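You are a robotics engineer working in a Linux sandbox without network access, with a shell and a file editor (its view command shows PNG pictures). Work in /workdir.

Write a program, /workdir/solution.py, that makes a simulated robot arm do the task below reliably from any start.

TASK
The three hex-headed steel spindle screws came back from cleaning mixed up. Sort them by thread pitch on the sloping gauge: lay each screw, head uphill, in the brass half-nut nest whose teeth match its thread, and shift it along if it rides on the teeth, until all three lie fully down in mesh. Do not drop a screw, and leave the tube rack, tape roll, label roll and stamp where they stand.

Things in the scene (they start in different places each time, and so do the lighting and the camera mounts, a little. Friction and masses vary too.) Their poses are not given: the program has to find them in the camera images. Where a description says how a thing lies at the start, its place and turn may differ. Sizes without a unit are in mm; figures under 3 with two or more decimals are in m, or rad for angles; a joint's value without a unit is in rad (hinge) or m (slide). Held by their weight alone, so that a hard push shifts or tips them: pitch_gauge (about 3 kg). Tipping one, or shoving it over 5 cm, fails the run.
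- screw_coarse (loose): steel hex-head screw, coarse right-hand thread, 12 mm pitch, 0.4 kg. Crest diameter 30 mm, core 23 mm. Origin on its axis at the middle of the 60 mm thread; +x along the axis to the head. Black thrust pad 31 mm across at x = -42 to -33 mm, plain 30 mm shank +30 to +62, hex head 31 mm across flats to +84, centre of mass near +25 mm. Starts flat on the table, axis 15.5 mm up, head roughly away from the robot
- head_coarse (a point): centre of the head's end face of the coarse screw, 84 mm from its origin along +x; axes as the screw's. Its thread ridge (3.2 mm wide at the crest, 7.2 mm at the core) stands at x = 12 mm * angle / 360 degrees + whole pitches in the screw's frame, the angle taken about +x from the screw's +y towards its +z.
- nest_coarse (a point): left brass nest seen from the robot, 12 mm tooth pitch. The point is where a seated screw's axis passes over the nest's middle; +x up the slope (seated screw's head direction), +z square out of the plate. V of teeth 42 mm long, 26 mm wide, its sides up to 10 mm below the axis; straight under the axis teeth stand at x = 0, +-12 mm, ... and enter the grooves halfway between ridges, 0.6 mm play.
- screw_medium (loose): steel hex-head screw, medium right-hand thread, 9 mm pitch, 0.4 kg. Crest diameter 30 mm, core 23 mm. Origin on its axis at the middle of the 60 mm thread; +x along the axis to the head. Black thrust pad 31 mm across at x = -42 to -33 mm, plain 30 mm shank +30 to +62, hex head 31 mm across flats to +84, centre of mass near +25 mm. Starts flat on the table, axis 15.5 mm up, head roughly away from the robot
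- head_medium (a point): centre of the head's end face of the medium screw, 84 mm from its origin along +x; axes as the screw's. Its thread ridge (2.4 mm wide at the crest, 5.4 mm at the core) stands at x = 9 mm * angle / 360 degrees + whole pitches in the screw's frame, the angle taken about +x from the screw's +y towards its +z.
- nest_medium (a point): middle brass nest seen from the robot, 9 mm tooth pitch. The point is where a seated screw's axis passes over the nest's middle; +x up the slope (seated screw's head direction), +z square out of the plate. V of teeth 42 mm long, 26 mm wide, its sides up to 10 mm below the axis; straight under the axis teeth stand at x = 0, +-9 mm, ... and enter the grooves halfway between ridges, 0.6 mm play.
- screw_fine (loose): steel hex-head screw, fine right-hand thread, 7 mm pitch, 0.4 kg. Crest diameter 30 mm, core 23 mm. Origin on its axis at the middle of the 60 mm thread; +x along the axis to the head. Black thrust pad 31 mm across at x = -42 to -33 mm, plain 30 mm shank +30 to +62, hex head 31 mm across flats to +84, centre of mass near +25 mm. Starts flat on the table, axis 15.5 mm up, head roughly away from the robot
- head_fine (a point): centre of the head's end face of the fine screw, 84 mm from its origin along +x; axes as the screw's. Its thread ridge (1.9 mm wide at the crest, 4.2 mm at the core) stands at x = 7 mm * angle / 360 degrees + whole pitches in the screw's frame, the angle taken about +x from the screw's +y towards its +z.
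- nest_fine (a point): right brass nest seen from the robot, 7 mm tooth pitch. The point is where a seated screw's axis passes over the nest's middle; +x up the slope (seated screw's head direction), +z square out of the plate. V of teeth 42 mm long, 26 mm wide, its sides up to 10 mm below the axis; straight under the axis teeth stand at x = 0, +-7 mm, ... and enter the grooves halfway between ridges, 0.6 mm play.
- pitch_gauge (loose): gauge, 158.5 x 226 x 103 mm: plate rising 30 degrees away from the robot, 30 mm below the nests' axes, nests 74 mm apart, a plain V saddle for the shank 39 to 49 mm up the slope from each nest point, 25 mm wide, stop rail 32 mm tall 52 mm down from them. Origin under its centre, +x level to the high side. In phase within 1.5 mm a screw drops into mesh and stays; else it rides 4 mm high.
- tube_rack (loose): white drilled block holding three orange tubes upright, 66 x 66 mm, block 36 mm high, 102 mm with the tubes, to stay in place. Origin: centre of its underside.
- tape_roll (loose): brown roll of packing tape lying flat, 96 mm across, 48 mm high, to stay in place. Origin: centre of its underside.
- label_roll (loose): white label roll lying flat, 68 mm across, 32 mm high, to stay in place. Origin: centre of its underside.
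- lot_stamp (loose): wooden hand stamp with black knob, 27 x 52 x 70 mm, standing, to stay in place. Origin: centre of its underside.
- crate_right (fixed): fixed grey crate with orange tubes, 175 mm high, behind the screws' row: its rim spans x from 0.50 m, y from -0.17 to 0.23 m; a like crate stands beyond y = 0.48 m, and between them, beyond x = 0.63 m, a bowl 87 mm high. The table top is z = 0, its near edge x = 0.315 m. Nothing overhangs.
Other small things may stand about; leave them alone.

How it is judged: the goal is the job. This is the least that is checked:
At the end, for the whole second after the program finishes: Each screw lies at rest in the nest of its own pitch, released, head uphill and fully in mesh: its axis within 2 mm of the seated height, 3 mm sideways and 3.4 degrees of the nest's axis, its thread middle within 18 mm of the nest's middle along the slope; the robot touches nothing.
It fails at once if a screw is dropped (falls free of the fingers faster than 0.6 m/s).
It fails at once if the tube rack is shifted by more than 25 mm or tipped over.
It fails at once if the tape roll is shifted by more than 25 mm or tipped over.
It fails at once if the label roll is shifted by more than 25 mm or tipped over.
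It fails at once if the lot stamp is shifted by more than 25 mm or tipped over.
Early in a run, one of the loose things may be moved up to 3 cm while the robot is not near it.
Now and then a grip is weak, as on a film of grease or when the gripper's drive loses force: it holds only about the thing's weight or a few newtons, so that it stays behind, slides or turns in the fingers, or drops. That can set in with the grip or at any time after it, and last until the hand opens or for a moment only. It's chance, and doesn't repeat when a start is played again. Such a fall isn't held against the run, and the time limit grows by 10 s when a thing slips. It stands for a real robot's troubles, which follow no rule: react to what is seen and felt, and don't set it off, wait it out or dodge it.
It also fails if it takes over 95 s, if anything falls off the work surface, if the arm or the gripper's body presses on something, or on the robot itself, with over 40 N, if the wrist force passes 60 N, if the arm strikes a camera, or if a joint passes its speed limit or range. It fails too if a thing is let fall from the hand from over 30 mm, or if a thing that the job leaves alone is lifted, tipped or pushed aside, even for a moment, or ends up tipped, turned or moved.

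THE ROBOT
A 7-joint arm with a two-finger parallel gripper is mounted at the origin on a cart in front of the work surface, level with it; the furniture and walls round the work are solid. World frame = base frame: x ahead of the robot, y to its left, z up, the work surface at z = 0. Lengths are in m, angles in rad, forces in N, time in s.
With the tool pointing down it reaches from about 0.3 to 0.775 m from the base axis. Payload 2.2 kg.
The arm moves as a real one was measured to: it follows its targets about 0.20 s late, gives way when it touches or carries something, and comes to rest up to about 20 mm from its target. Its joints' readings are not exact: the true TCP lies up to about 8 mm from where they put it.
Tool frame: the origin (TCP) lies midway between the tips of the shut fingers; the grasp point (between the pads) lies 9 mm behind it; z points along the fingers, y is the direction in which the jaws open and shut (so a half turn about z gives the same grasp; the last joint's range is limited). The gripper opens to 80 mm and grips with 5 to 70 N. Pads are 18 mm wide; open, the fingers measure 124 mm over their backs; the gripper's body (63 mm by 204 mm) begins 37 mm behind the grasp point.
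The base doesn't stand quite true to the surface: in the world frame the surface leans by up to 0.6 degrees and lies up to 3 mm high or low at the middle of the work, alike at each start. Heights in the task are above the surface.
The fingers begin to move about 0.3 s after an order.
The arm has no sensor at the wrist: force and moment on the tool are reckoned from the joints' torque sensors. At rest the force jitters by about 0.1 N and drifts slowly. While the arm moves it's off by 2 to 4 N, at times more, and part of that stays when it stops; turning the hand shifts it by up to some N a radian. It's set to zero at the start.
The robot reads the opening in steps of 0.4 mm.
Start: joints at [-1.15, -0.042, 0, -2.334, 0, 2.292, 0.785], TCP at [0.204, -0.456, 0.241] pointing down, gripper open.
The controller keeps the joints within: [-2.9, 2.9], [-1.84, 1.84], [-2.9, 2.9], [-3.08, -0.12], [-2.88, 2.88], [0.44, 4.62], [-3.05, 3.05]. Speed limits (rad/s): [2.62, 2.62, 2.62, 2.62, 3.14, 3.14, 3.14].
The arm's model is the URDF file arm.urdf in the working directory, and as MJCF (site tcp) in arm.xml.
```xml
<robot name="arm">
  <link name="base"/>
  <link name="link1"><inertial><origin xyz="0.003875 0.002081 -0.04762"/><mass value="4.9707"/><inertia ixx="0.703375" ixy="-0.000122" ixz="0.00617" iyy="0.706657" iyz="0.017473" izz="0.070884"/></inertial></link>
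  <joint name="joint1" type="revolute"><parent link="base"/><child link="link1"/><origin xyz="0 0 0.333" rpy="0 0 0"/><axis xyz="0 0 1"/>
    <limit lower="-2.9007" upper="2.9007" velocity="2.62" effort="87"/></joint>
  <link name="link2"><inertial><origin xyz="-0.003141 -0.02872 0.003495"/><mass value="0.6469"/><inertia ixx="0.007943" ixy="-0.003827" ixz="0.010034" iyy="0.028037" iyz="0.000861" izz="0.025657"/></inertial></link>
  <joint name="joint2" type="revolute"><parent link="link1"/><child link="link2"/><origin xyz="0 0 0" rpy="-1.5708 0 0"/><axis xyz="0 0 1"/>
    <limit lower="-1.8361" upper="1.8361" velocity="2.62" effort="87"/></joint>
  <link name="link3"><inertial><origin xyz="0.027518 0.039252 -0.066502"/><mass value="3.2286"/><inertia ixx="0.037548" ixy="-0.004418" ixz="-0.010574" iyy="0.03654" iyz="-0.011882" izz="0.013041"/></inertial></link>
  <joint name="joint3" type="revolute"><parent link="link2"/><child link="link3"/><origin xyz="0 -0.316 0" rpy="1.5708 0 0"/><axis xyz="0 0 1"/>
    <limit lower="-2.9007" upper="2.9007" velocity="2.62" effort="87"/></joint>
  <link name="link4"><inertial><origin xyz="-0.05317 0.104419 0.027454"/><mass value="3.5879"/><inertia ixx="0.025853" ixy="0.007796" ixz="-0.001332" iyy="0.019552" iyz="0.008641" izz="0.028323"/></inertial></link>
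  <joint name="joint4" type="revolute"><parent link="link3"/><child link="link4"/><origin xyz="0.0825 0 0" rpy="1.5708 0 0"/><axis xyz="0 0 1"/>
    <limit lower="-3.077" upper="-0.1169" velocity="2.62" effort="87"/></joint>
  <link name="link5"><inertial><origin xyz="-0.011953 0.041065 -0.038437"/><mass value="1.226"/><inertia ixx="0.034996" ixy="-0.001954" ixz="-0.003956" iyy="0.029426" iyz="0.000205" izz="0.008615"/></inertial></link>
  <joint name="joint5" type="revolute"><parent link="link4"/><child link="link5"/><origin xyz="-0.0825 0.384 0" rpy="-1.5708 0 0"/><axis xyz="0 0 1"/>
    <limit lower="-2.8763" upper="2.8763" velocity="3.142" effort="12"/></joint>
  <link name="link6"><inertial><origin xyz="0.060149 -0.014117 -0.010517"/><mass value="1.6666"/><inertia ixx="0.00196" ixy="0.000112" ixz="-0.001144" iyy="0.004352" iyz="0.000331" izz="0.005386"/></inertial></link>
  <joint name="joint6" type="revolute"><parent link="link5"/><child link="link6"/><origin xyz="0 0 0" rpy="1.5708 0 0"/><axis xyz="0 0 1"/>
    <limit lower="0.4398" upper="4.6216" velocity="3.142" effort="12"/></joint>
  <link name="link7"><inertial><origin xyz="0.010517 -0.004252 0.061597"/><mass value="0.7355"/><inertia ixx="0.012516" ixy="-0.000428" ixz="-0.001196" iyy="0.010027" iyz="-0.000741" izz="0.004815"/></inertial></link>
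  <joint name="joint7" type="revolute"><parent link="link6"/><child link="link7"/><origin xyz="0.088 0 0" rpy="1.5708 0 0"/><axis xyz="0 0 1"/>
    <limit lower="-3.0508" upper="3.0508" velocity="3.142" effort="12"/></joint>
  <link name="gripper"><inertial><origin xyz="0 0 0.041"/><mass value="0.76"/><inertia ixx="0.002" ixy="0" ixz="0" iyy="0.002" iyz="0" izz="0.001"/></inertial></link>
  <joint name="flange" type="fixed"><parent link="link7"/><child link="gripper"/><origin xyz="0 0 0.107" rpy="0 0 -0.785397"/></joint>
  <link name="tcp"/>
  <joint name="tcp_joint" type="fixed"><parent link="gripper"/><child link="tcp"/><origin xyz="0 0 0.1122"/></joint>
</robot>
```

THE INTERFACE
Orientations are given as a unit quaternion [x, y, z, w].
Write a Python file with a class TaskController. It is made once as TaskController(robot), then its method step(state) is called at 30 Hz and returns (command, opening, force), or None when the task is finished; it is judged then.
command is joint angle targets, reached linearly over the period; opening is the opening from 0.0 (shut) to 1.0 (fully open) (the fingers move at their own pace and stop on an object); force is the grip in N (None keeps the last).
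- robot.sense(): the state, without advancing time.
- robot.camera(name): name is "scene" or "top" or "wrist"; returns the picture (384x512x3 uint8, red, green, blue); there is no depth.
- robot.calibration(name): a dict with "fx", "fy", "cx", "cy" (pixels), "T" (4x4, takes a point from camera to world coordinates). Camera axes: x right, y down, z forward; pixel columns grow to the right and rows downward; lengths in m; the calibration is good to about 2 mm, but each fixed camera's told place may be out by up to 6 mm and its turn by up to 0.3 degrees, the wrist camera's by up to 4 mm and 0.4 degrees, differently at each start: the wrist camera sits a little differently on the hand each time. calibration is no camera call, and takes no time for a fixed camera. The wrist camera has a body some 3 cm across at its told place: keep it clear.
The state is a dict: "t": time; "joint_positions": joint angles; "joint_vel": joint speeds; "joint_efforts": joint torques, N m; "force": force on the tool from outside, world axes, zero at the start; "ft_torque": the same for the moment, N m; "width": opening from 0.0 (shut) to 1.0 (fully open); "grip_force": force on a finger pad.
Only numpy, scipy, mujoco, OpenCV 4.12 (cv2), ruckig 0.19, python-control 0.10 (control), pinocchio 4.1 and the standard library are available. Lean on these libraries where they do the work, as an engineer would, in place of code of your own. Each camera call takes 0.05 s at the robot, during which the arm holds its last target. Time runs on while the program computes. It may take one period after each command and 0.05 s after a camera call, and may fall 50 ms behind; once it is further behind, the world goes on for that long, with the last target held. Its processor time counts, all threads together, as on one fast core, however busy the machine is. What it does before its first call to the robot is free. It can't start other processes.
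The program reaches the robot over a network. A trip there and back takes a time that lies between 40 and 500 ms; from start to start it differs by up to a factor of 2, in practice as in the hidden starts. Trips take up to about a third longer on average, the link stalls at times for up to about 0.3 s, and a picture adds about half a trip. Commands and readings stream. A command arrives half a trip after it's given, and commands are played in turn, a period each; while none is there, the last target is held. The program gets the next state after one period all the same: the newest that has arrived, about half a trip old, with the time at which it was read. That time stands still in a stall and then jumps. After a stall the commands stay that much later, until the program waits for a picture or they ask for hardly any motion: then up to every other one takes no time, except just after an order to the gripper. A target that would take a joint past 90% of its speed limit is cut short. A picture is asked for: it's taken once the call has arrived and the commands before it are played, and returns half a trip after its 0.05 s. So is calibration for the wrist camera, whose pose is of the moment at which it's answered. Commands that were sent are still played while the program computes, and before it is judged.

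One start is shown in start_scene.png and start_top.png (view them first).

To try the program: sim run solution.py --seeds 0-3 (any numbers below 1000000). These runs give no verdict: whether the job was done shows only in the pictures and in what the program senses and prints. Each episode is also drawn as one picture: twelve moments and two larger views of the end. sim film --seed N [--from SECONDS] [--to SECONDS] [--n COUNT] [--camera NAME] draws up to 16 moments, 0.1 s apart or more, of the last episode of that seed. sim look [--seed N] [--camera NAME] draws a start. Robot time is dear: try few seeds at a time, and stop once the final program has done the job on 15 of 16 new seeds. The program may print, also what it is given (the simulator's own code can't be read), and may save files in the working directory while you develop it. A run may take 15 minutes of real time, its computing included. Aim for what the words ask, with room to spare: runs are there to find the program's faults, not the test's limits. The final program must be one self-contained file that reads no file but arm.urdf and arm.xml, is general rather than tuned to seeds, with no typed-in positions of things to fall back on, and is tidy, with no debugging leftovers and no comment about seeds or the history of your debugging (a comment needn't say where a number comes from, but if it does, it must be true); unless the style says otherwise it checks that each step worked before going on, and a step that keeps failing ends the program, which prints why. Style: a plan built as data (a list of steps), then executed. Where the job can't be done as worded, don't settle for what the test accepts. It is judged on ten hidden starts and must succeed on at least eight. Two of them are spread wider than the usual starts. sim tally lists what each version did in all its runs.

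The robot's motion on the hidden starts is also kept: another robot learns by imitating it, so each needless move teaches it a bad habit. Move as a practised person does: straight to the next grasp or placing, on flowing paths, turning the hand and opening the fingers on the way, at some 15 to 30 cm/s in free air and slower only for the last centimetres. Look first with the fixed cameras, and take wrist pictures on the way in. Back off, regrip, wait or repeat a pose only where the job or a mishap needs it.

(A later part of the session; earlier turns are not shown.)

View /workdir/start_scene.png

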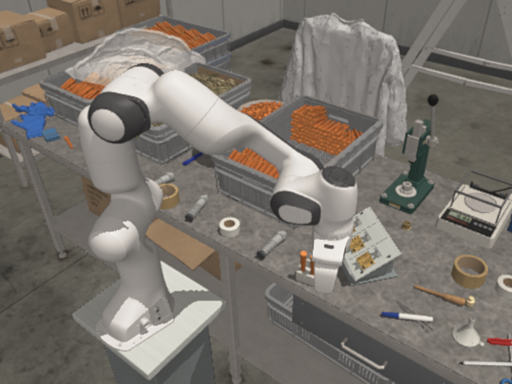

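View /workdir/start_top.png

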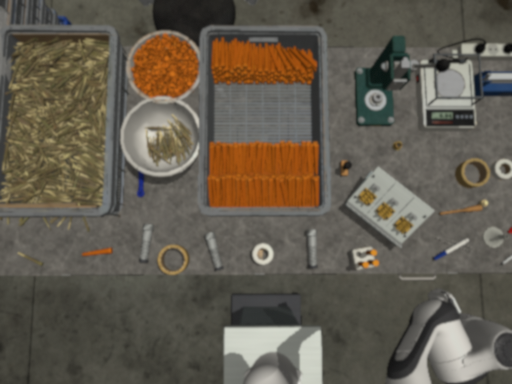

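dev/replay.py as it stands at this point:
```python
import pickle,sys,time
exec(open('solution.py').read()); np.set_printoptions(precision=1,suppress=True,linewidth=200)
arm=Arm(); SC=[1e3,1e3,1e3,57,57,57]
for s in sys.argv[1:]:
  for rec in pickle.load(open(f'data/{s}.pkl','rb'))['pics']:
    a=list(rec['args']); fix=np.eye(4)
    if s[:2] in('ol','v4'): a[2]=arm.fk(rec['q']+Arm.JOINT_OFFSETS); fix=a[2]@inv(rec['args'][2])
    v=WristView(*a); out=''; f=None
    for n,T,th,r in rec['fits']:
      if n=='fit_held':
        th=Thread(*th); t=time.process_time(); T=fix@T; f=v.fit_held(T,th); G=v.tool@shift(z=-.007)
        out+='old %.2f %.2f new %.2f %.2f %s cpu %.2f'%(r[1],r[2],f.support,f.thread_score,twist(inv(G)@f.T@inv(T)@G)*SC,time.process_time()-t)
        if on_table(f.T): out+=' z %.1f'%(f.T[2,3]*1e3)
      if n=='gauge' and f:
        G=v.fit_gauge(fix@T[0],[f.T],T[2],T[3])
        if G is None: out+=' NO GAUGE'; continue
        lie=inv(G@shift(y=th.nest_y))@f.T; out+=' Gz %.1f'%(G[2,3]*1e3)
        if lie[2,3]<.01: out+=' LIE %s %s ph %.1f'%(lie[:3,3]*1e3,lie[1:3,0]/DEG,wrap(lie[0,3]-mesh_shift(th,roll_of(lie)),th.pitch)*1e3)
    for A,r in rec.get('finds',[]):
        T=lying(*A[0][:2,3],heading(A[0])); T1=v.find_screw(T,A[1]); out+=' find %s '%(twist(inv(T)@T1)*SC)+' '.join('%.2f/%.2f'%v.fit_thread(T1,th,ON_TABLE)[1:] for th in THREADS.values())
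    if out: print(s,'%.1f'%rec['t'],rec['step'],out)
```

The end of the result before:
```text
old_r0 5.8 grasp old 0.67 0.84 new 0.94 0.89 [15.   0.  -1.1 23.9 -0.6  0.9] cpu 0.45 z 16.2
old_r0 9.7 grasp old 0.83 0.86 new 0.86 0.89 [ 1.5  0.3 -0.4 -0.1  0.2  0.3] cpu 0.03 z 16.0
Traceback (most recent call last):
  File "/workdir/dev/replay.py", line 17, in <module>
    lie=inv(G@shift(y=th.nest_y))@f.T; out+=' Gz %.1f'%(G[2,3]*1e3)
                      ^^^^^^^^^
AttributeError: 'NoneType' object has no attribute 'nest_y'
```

```bash
cd /workdir && sed -i 's/th=Thread(\*th); t=/th=TH=Thread(*th); t=/; s/y=th.nest_y/y=TH.nest_y/; s/mesh_shift(th,roll_of(lie)),th.pitch/mesh_shift(TH,roll_of(lie)),TH.pitch/' dev/replay.py && OMP_NUM_THREADS=1 python3 dev/replay.py old_r0 v4_1 v4_2 v4_3 v4_4
```

```text
old_r0 5.8 grasp old 0.67 0.84 new 0.94 0.89 [15.   0.  -1.1 23.9 -0.6  0.9] cpu 0.09 z 16.2
old_r0 9.7 grasp old 0.83 0.86 new 0.86 0.89 [ 1.5  0.3 -0.4 -0.1  0.2  0.3] cpu 0.01 z 16.0
old_r0 13.1 seat old 0.89 0.73 new 0.92 0.77 [ 0.1 -0.2 -0.1  0.2 -0.2  0.2] cpu 0.01 Gz 83.2
old_r0 14.5 seat old 0.96 0.87 new 0.96 0.87 [-0.   0.2  0.1  1.3 -0.  -0.2] cpu 0.01 Gz 82.9 LIE [-2.1 -0.2 -1.1] [0.2 0. ] ph 0.7
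old_r0 15.2 release old 0.88 0.78 new 0.92 0.77 [ 1.4  0.6 -0.1  1.1 -0.5  0.5] cpu 0.01 Gz 83.0 LIE [-3.4  0.4 -1.4] [-0.4  0.4] ph -0.5
old_r0 21.4 grasp old 0.73 0.76 new 0.88 0.84 [  4.8  -0.5  -1.9 113.4  -0.3   0.8] cpu 0.09 z 16.1
old_r0 25.9 seat old 0.84 0.82 new 0.86 0.82 [ 1.3  0.2  1.4  4.5  2.7 -1. ] cpu 0.01 Gz 82.9
old_r0 27.4 seat old 0.87 0.87 new 0.93 0.87 [-0.  -0.1  0.2  4.3  0.  -0. ] cpu 0.01 Gz 82.7 LIE [-1.8  0.1 -0.9] [0.  0.2] ph 0.4
old_r0 28.2 release old 0.93 0.88 new 0.94 0.88 [ 1.3  0.1 -0.1  0.6 -0.2  0. ] cpu 0.01 Gz 82.8 LIE [-3.1  0.3 -1.1] [-0.2  0.3] ph -0.8
old_r0 40.9 grasp old 0.95 0.91 new 0.95 0.91 [ 1.6  0.4 -1.4 -0.7  0.3  0.5] cpu 0.03 z 16.1
old_r0 43.6 seat old 0.93 0.84 new 0.94 0.83 [ 0.1 -0.1  0.1 -0.  -0.2  0. ] cpu 0.01 Gz 82.8
old_r0 45.1 seat old 0.91 0.87 new 0.91 0.86 [ 0.   0.   0.  -0.2 -0.  -0. ] cpu 0.01 Gz 82.4 LIE [-1.6  0.1 -0.6] [-0.1  0.1] ph 0.2
old_r0 45.8 release old 0.92 0.87 new 0.92 0.88 [ 1.1 -0.   0.   0.  -0.3  0.3] cpu 0.03 Gz 82.5 LIE [-2.5  0.3 -1. ] [-0.4  0.6] ph -0.6
v4_1 4.5 identify  find [ 5.1 -6.5  0.  -0.  -0.2 -0.3] 0.72/0.31 0.74/0.38 0.93/0.71
v4_1 6.3 grasp old 0.82 0.80 new 0.84 0.84 [ 1.5  0.3 -2.5 -0.9 -0.9  1.7] cpu 0.05 z 16.1
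v4_1 10.7 seat old 0.89 0.79 new 0.88 0.84 [ 0.1  0.2 -0.2 -1.4 -0.3 -0.1] cpu 0.01 Gz 82.9
v4_1 12.1 seat old 0.86 0.84 new 0.86 0.82 [-0.1  0.4  0.5 -0.9 -0.2 -0.3] cpu 0.01 Gz 83.0 LIE [ 5.7 -0.6 -0.1] [ 0.5 -0. ] ph 1.4
v4_1 12.8 release old 0.79 0.86 new 0.89 0.76 [ 1.   0.5  0.2  0.5 -1.   0.5] cpu 0.03 Gz 83.1 LIE [ 4.2 -0.  -0.9] [-0.5  1.1] ph -0.0
v4_1 13.6 seat old 0.76 0.80 new 0.70 0.78 [ 0.7 -0.1 -0.   0.5  0.7 -0.4] cpu 0.10 Gz 83.1 LIE [ 2.7 -0.2  0.4] [ 0.5 -1.4] ph -1.5
v4_1 14.9 seat old 0.70 0.86 new 0.66 0.63 [ 0.  -0.3 -0.6  3.1 -0.  -0.5] cpu 0.10 Gz 82.9 LIE [ 3.9 -1.3  1.7] [0.1 0.6] ph -1.2
v4_1 16.4 release old 0.81 0.77 new 0.88 0.77 [ -1.5   3.3  -1.8 -47.6  -2.9   8.2] cpu 0.09 Gz 82.9 LIE [ 4.4 -0.  -0.8] [-0.5  1.2] ph -0.8
v4_1 19.1 identify  find [ 6.2 -3.4  0.1 -0.  -0.2 -0.4] 0.73/0.33 0.94/0.72 0.68/0.27
v4_1 20.7 grasp old 0.56 0.65 new 0.36 0.26 [-32.5  -6.1  10.1  -2.2  36.3 -17. ] cpu 0.09
v4_1 23.2 seat old 0.82 0.87 new 0.89 0.86 [18.1  3.9  1.8 -3.9  0.3 -2.2] cpu 0.09 Gz 83.1
v4_1 24.7 release old 0.73 0.69 new 0.83 0.86 [3.  0.7 1.1 1.8 0.2 0.2] cpu 0.02 Gz 83.0 LIE [-2.7  0.3 -1.6] [-0.1  0.1] ph -0.7
v4_1 25.6 seat old 0.67 0.66 new 0.75 0.86 [ 0.3 -1.5  0.7 17.6  2.4  0.8] cpu 0.10 Gz 82.9 LIE [-2.  -0.3 -1.1] [0.3 0.1] ph -0.7
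v4_1 26.8 seat old 0.67 0.67 new 0.64 0.66 [-0.1 -0.1 -0.7 -1.1 -0.6 -0. ] cpu 0.10 Gz 82.9 LIE [-1.5 -0.4  1.2] [-0.   0.1] ph -0.7
v4_1 28.0 seat old 0.68 0.67 new 0.77 0.87 [ 0.  -1.5  1.4 19.1  2.1  1.3] cpu 0.10 Gz 82.9 LIE [-1.8  0.1 -1.3] [-0.2  0.6] ph -0.5
v4_1 29.2 seat old 0.66 0.66 new 0.76 0.86 [-0.  -1.5  1.3 18.4  1.9  1.4] cpu 0.10 Gz 83.0 LIE [-0.6  0.1 -1.3] [-0.3  0.6] ph 0.7
v4_1 30.3 seat old 0.67 0.67 new 0.64 0.65 [ 0.  -0.2 -0.3  1.   0.2  0.1] cpu 0.10 Gz 82.9 LIE [-1.9 -0.4  1.3] [-0. -0.] ph -1.1
v4_1 31.6 seat old 0.56 0.52 new 0.72 0.88 [-0.4 -0.9  1.9 13.5 -0.6  1.1] cpu 0.10 Gz 83.1
v4_1 33.2 release old 0.45 0.38 new 0.76 0.87 [2.4 0.8 1.5 9.  1.2 0.8] cpu 0.10 Gz 82.9 LIE [-1.7  0.2 -1.4] [-0.1  0.3] ph -0.7
v4_1 34.1 seat old 0.63 0.64 new 0.60 0.61 [ 2.9  0.1 -1.7 -0.9  0.5 -0.1] cpu 0.10 Gz 82.9 LIE [-1.6 -0.5  1.7] [ 0.1 -0.6] ph -0.9
v4_1 35.3 seat old 0.63 0.64 new 0.76 0.88 [ 0.  -1.4  1.7 15.4  1.5  1.3] cpu 0.10 Gz 83.0 LIE [-1.3  0.2 -1.4] [-0.3  0.6] ph -0.2
v4_1 36.5 seat old 0.65 0.65 new 0.75 0.88 [ 0.1 -1.6  1.6 17.4  1.7  1.4] cpu 0.10 Gz 82.9 LIE [-1.4  0.2 -1.4] [-0.3  0.6] ph -0.2
v4_1 37.7 seat old 0.68 0.67 new 0.61 0.63 [ 0.1 -0.2 -0.   1.4  0.3  0.1] cpu 0.10 Gz 83.0 LIE [-0.5 -0.4  1.3] [ 0.1 -0.5] ph 0.2
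v4_1 38.9 seat old 0.68 0.68 new 0.63 0.66 [ 0.2 -0.6 -0.1  5.   1.1  0.2] cpu 0.10 Gz 82.9 LIE [-2.  -0.3  0.9] [ 0.  -0.4] ph -1.1
v4_1 40.3 seat old 0.43 0.41 new 0.73 0.88 [-0.6 -0.8  2.  12.3 -2.3  1. ] cpu 0.10
v4_1 44.6 identify  find [-0.7 10.1  0.1  0.   0.  -9.2] 0.73/0.29 0.94/0.73 0.71/0.23
v4_1 46.2 grasp old 0.89 0.75 new 0.94 0.78 [ 1.5  0.3 -0.8  3.1 -0.3  0.4] cpu 0.03 z 15.7
v4_1 49.0 seat old 0.89 0.89 new 0.94 0.90 [ 0.1  0.  -0.2  0.6 -0.3 -0.1] cpu 0.01 Gz 83.3
v4_1 50.5 release old 0.89 0.89 new 0.96 0.89 [3.2 0.9 0.5 1.9 0.  0.1] cpu 0.03 Gz 83.1 LIE [-3.   0.2 -1.4] [0.  0.4] ph -0.6
v4_1 54.5 identify  find [-10.5 -25.8  -0.    0.    0.    0.6] 0.66/0.41 0.62/0.29 0.63/0.31
v4_1 61.1 identify  find [ 0.2 -1.2  0.   0.  -0.3  0.8] 0.94/0.72 0.73/0.29 0.71/0.24
v4_1 62.6 grasp old 0.95 0.72 new 0.97 0.75 [ 1.8  0.3 -0.8 -1.6  0.1 -0.2] cpu 0.03 z 15.7
v4_1 67.0 seat old 0.88 0.80 new 0.91 0.81 [ 0.2  0.1 -0.7 -1.3 -0.3 -0.2] cpu 0.01 Gz 83.1
v4_1 68.5 release old 0.93 0.85 new 0.95 0.86 [ 2.4  1.1  0.4 -1.7 -0.2 -0.1] cpu 0.03 Gz 82.5 LIE [-4.4  0.4 -0.9] [0.4 0.4] ph -0.9
v4_2 4.0 identify  find [ 0.2 -4.  -0.1 -0.  -0.1 -1.7] 0.81/0.69 0.69/0.28 0.68/0.26
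v4_2 5.6 grasp old 0.74 0.56 new 0.84 0.70 [ 2.2  0.8 -2.  -9.7 -0.1 -0. ] cpu 0.09 z 14.7
v4_2 9.1 seat old 0.84 0.76 new 0.87 0.76 [ 0.3 -0.3 -1.6 -6.9 -0.7 -0. ] cpu 0.01 Gz 82.3
v4_2 10.7 release old 0.82 0.86 new 0.91 0.86 [ 2.8  0.1  0.3 -3.7 -0.1 -0. ] cpu 0.03 Gz 82.1 LIE [-3.8  0.2 -1.2] [-0.2  0.3] ph -0.2
v4_2 14.5 identify  find [-2.4 -3.3 -0.1 -0.  -0.2 -2.2] 0.73/0.35 0.76/0.44 0.90/0.76
v4_2 16.5 grasp old 0.84 0.83 new 0.51 0.63 [  1.4  -2.7  -7.7  41.6  -7.4 -16. ] cpu 0.09
v4_2 21.2 seat old 0.82 0.87 new 0.87 0.86 [ 0.2 -0.3  0.4  0.3 -0.3  0.1] cpu 0.01 Gz 83.2
v4_2 22.5 seat old 0.85 0.78 new 0.86 0.83 [ 0.2 -0.   0.9  0.3  0.  -0. ] cpu 0.01 Gz 82.7 LIE [ 6.2 -0.  -0.2] [-0.2  0.2] ph 2.1
v4_2 23.6 seat old 0.85 0.78 new 0.85 0.82 [ 0.2 -0.2  0.7  1.5  0.2 -0.3] cpu 0.01 Gz 82.7 LIE [ 5.9 -0.2  0.1] [ 0.1 -0.1] ph 1.9
v4_2 24.7 seat old 0.85 0.78 new 0.87 0.83 [ 0.3 -0.1  0.8  0.6  1.1 -0. ] cpu 0.01 Gz 82.8 LIE [ 7.1 -0.3  0.5] [ 0.2 -1. ] ph 3.0
v4_2 25.8 seat old 0.84 0.80 new 0.86 0.84 [ 0.2 -0.1  0.8  0.8  0.6 -0.2] cpu 0.01 Gz 82.6 LIE [ 5.2 -0.3  0.3] [ 0.1 -0.3] ph 1.2
v4_2 26.9 seat old 0.82 0.90 new 0.88 0.83 [ 0.3 -0.2  0.7  0.7  1.1  0. ] cpu 0.01 Gz 82.6
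v4_2 28.2 seat old 0.86 0.78 new 0.86 0.83 [ 0.2 -0.1  1.1  0.3  0.1  0.1] cpu 0.01 Gz 82.6 LIE [ 5.6  0.1 -0.2] [-0.3  0.2] ph 1.5
v4_2 29.4 seat old 0.85 0.77 new 0.84 0.82 [ 0.2 -0.2  0.7  1.3  0.3 -0.2] cpu 0.01 Gz 82.6 LIE [ 6.  -0.2  0.1] [-0.  -0.1] ph 2.0
v4_2 30.5 seat old 0.84 0.78 new 0.87 0.83 [ 0.2 -0.1  0.7  0.7  1.  -0. ] cpu 0.01 Gz 82.8 LIE [ 7.2 -0.3  0.6] [ 0.1 -1. ] ph 3.1
v4_2 31.6 seat old 0.88 0.80 new 0.86 0.84 [ 0.2 -0.1  0.8  0.5  0.6 -0.1] cpu 0.01 Gz 82.6 LIE [ 5.3 -0.3  0.4] [ 0.1 -0.4] ph 1.2
v4_2 32.8 seat old 0.86 0.87 new 0.87 0.83 [ 0.3 -0.1  0.8  0.4  1.2  0. ] cpu 0.01 Gz 82.7
v4_2 34.1 seat old 0.84 0.78 new 0.86 0.83 [ 0.2 -0.1  1.1  0.9 -0.  -0.1] cpu 0.01 Gz 82.7 LIE [ 5.4 -0.  -0.3] [-0.1  0.3] ph 1.3
v4_2 35.3 seat old 0.82 0.77 new 0.83 0.82 [ 0.2 -0.2  0.7  1.6  0.3 -0.4] cpu 0.01 Gz 82.6 LIE [ 6.1 -0.2  0.1] [-0.  -0.3] ph 2.1
v4_2 36.4 seat old 0.85 0.77 new 0.86 0.83 [ 0.2 -0.1  0.6  0.5  1.   0. ] cpu 0.01 Gz 82.8 LIE [ 7.2 -0.2  0.6] [ 0.1 -1. ] ph 3.1
v4_2 37.5 seat old 0.85 0.79 new 0.86 0.84 [ 0.2 -0.1  0.8  0.7  0.6 -0.1] cpu 0.01 Gz 82.6 LIE [ 5.3 -0.3  0.4] [ 0.1 -0.5] ph 1.3
v4_2 38.6 seat old 0.86 0.88 new 0.88 0.83 [ 0.3 -0.2  0.9  0.9  1.2 -0.1] cpu 0.01 Gz 82.5
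v4_2 39.9 seat old 0.86 0.78 new 0.86 0.83 [ 0.2 -0.1  1.1  0.4 -0.   0. ] cpu 0.01 Gz 82.7 LIE [ 5.8  0.  -0.3] [-0.3  0.3] ph 1.7
v4_2 41.0 seat old 0.82 0.77 new 0.85 0.82 [ 0.2 -0.2  0.7  1.1  0.3 -0.2] cpu 0.01 Gz 82.6 LIE [ 6.  -0.3  0.1] [ 0.1 -0.1] ph 2.0
v4_2 42.1 seat old 0.86 0.78 new 0.86 0.83 [ 0.2 -0.1  0.7  0.6  1.1 -0.1] cpu 0.01 Gz 82.8 LIE [ 7.2 -0.2  0.6] [ 0.1 -1. ] ph 3.1
v4_2 43.2 seat old 0.88 0.79 new 0.85 0.84 [ 0.2 -0.   0.8  0.1  0.7  0. ] cpu 0.01 Gz 82.6 LIE [ 5.3 -0.3  0.4] [ 0.1 -0.4] ph 1.3
v4_3 5.0 identify  find [ 4.1  1.2  0.1 -0.  -0.4 -2.9] 0.77/0.39 0.83/0.45 0.99/0.87
v4_3 6.6 grasp old 0.86 0.69 new 0.87 0.75 [ 1.3  0.3 -0.8  1.3 -0.   0.1] cpu 0.01 z 15.9
v4_3 7.5 check_hold old 0.85 0.71 new 0.89 0.78 [ 1.6  0.   0.7 -1.1  0.2  0.3] cpu 0.03 z 16.1
v4_3 14.2 identify  find [ 2.4  1.6  0.1  0.  -0.4  0.4] 0.79/0.37 0.82/0.44 0.98/0.85 find [-2.4 -1.9  0.1  0.  -0.   0.4] 0.57/0.60 0.65/0.70 0.67/0.76
v4_3 15.9 grasp old 0.87 0.70 new 0.87 0.76 [ 1.3  0.3 -0.8 -0.  -0.   0.1] cpu 0.01 z 15.9
v4_3 20.5 seat old 0.82 0.76 new 0.86 0.77 [ 0.1  0.1 -0.3 -4.6  0.2  0.1] cpu 0.01 Gz 83.0
v4_3 22.0 release old 0.88 0.79 new 0.88 0.80 [ 1.2  1.   0.3 -3.8 -0.9  0.3] cpu 0.03 Gz 82.7 LIE [ 4.6  0.3 -1.4] [-0.5  0.8] ph 0.3
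v4_3 25.6 identify  find [ 5.3  5.7 -0.1 -0.  -0.3 -3.8] 0.79/0.47 0.99/0.86 0.85/0.54
v4_3 27.6 grasp old 0.85 0.86 new 0.85 0.86 [ 2.   0.4 -1.9 -1.9 -0.3  1.9] cpu 0.03 z 16.1
v4_3 29.9 check_hold old 0.85 0.56 new 0.87 0.56 [ 1.9  0.3  3.4 -6.4 -7.7 -1. ] cpu 0.09
v4_3 32.5 seat old 0.91 0.84 new 0.91 0.83 [ 0.1 -0.1  0.1 -2.7  0.1  0.2] cpu 0.01 Gz 82.9
v4_3 34.0 release old 0.95 0.88 new 0.95 0.86 [ 1.  -0.4 -0.2 -3.  -0.8  0.3] cpu 0.01 Gz 82.4 LIE [-3.2  0.1 -1.1] [-0.2  0.5] ph -0.4
v4_3 36.5 identify  find [ 0.1  5.4  0.   0.  -0.4  0.3] 0.98/0.88 0.79/0.39 0.78/0.37
v4_3 38.6 grasp old 0.11 0.02 new 0.41 0.41 [  1.6  -0.5   8.1 146.4 -21.4 -13.7] cpu 0.10 z 6.3
v4_3 40.5 identify  find [-5.5 -0.3 -0.  -0.  -0.3 -2.4] 0.98/0.84 0.78/0.39 0.77/0.37
v4_3 42.5 grasp old 0.89 0.86 new 0.96 0.85 [ 2.1  0.2 -1.6 -2.  -0.1 -9. ] cpu 0.07 z 15.8
v4_3 45.4 seat old 0.91 0.86 new 0.95 0.82 [ 0.2  0.2 -0.1 -0.7 -0.2 -0.2] cpu 0.01 Gz 83.5
v4_3 46.9 release old 0.92 0.89 new 0.95 0.88 [ 1.6  0.2  1.8 -1.4 -1.1  0.4] cpu 0.02 Gz 83.2 LIE [-2.9  0.2 -1.8] [-0.8  1.1] ph 0.0
v4_4 4.2 identify  find [ 7.2  1.1  0.  -0.  -0.1 -2. ] 0.73/0.25 0.74/0.29 0.92/0.63
v4_4 5.9 grasp old 0.81 0.57 new 0.87 0.65 [ 2.   0.6 -0.1 -2.5  0.3 -0.1] cpu 0.02 z 14.7
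v4_4 9.9 seat old 0.89 0.78 new 0.86 0.75 [ 0.4  0.   0.8 -0.7 -3.4 -0.1] cpu 0.02 Gz 82.8
v4_4 11.6 release old 0.89 0.77 new 0.89 0.73 [ 3.  -0.5  0.4 -2.2  0.1 -0.2] cpu 0.02 Gz 82.8 LIE [ 4.3  0.4 -1.8] [-0.1 -0. ] ph -0.1
v4_4 16.0 identify  find [ 4.7 -3.4 -0.  -0.  -0.2 -0.2] 0.92/0.73 0.75/0.31 0.72/0.25
v4_4 17.6 grasp old 0.87 0.71 new 0.91 0.75 [ 2.8  0.4 -0.9 -3.1  0.2  0. ] cpu 0.03 z 15.8
v4_4 22.2 seat old 0.95 0.87 new 0.96 0.87 [ 0.1 -0.1 -0.5 -4.3 -0.4  0. ] cpu 0.01 Gz 82.9
v4_4 23.8 release old 0.96 0.84 new 0.96 0.83 [ 2.8  0.3  0.4 -0.5 -0.3  0.1] cpu 0.02 Gz 82.5 LIE [-3.4  0.6 -1.5] [-0.2  0.3] ph -0.6
v4_4 26.2 identify  find [ 7.7  1.9 -0.1  0.  -0.3  0.5] 0.71/0.42 0.89/0.70 0.77/0.56
v4_4 28.2 grasp old 0.89 0.72 new 0.86 0.78 [ 2.6 -0.5 -0.9 -0.3  0.3 -8.4] cpu 0.09 z 15.9
v4_4 30.8 seat old 0.81 0.85 new 0.77 0.74 [ 0.4 -0.  -2.4 -1.4 -0.3  0.1] cpu 0.10 Gz 83.0
v4_4 32.3 seat old 0.92 0.81 new 0.91 0.83 [-0.1 -0.5  2.   1.5 -1.4  0.3] cpu 0.03 Gz 82.6 LIE [-1.2  0.3 -0.8] [-0.6  1. ] ph 0.7
v4_4 33.0 release old 0.90 0.87 new 0.91 0.87 [ 1.8  0.   0.3  0.2  0.3 -0.6] cpu 0.03 Gz 82.6 LIE [-2.6  0.4 -1.1] [-0.5  1.1] ph -0.7
```

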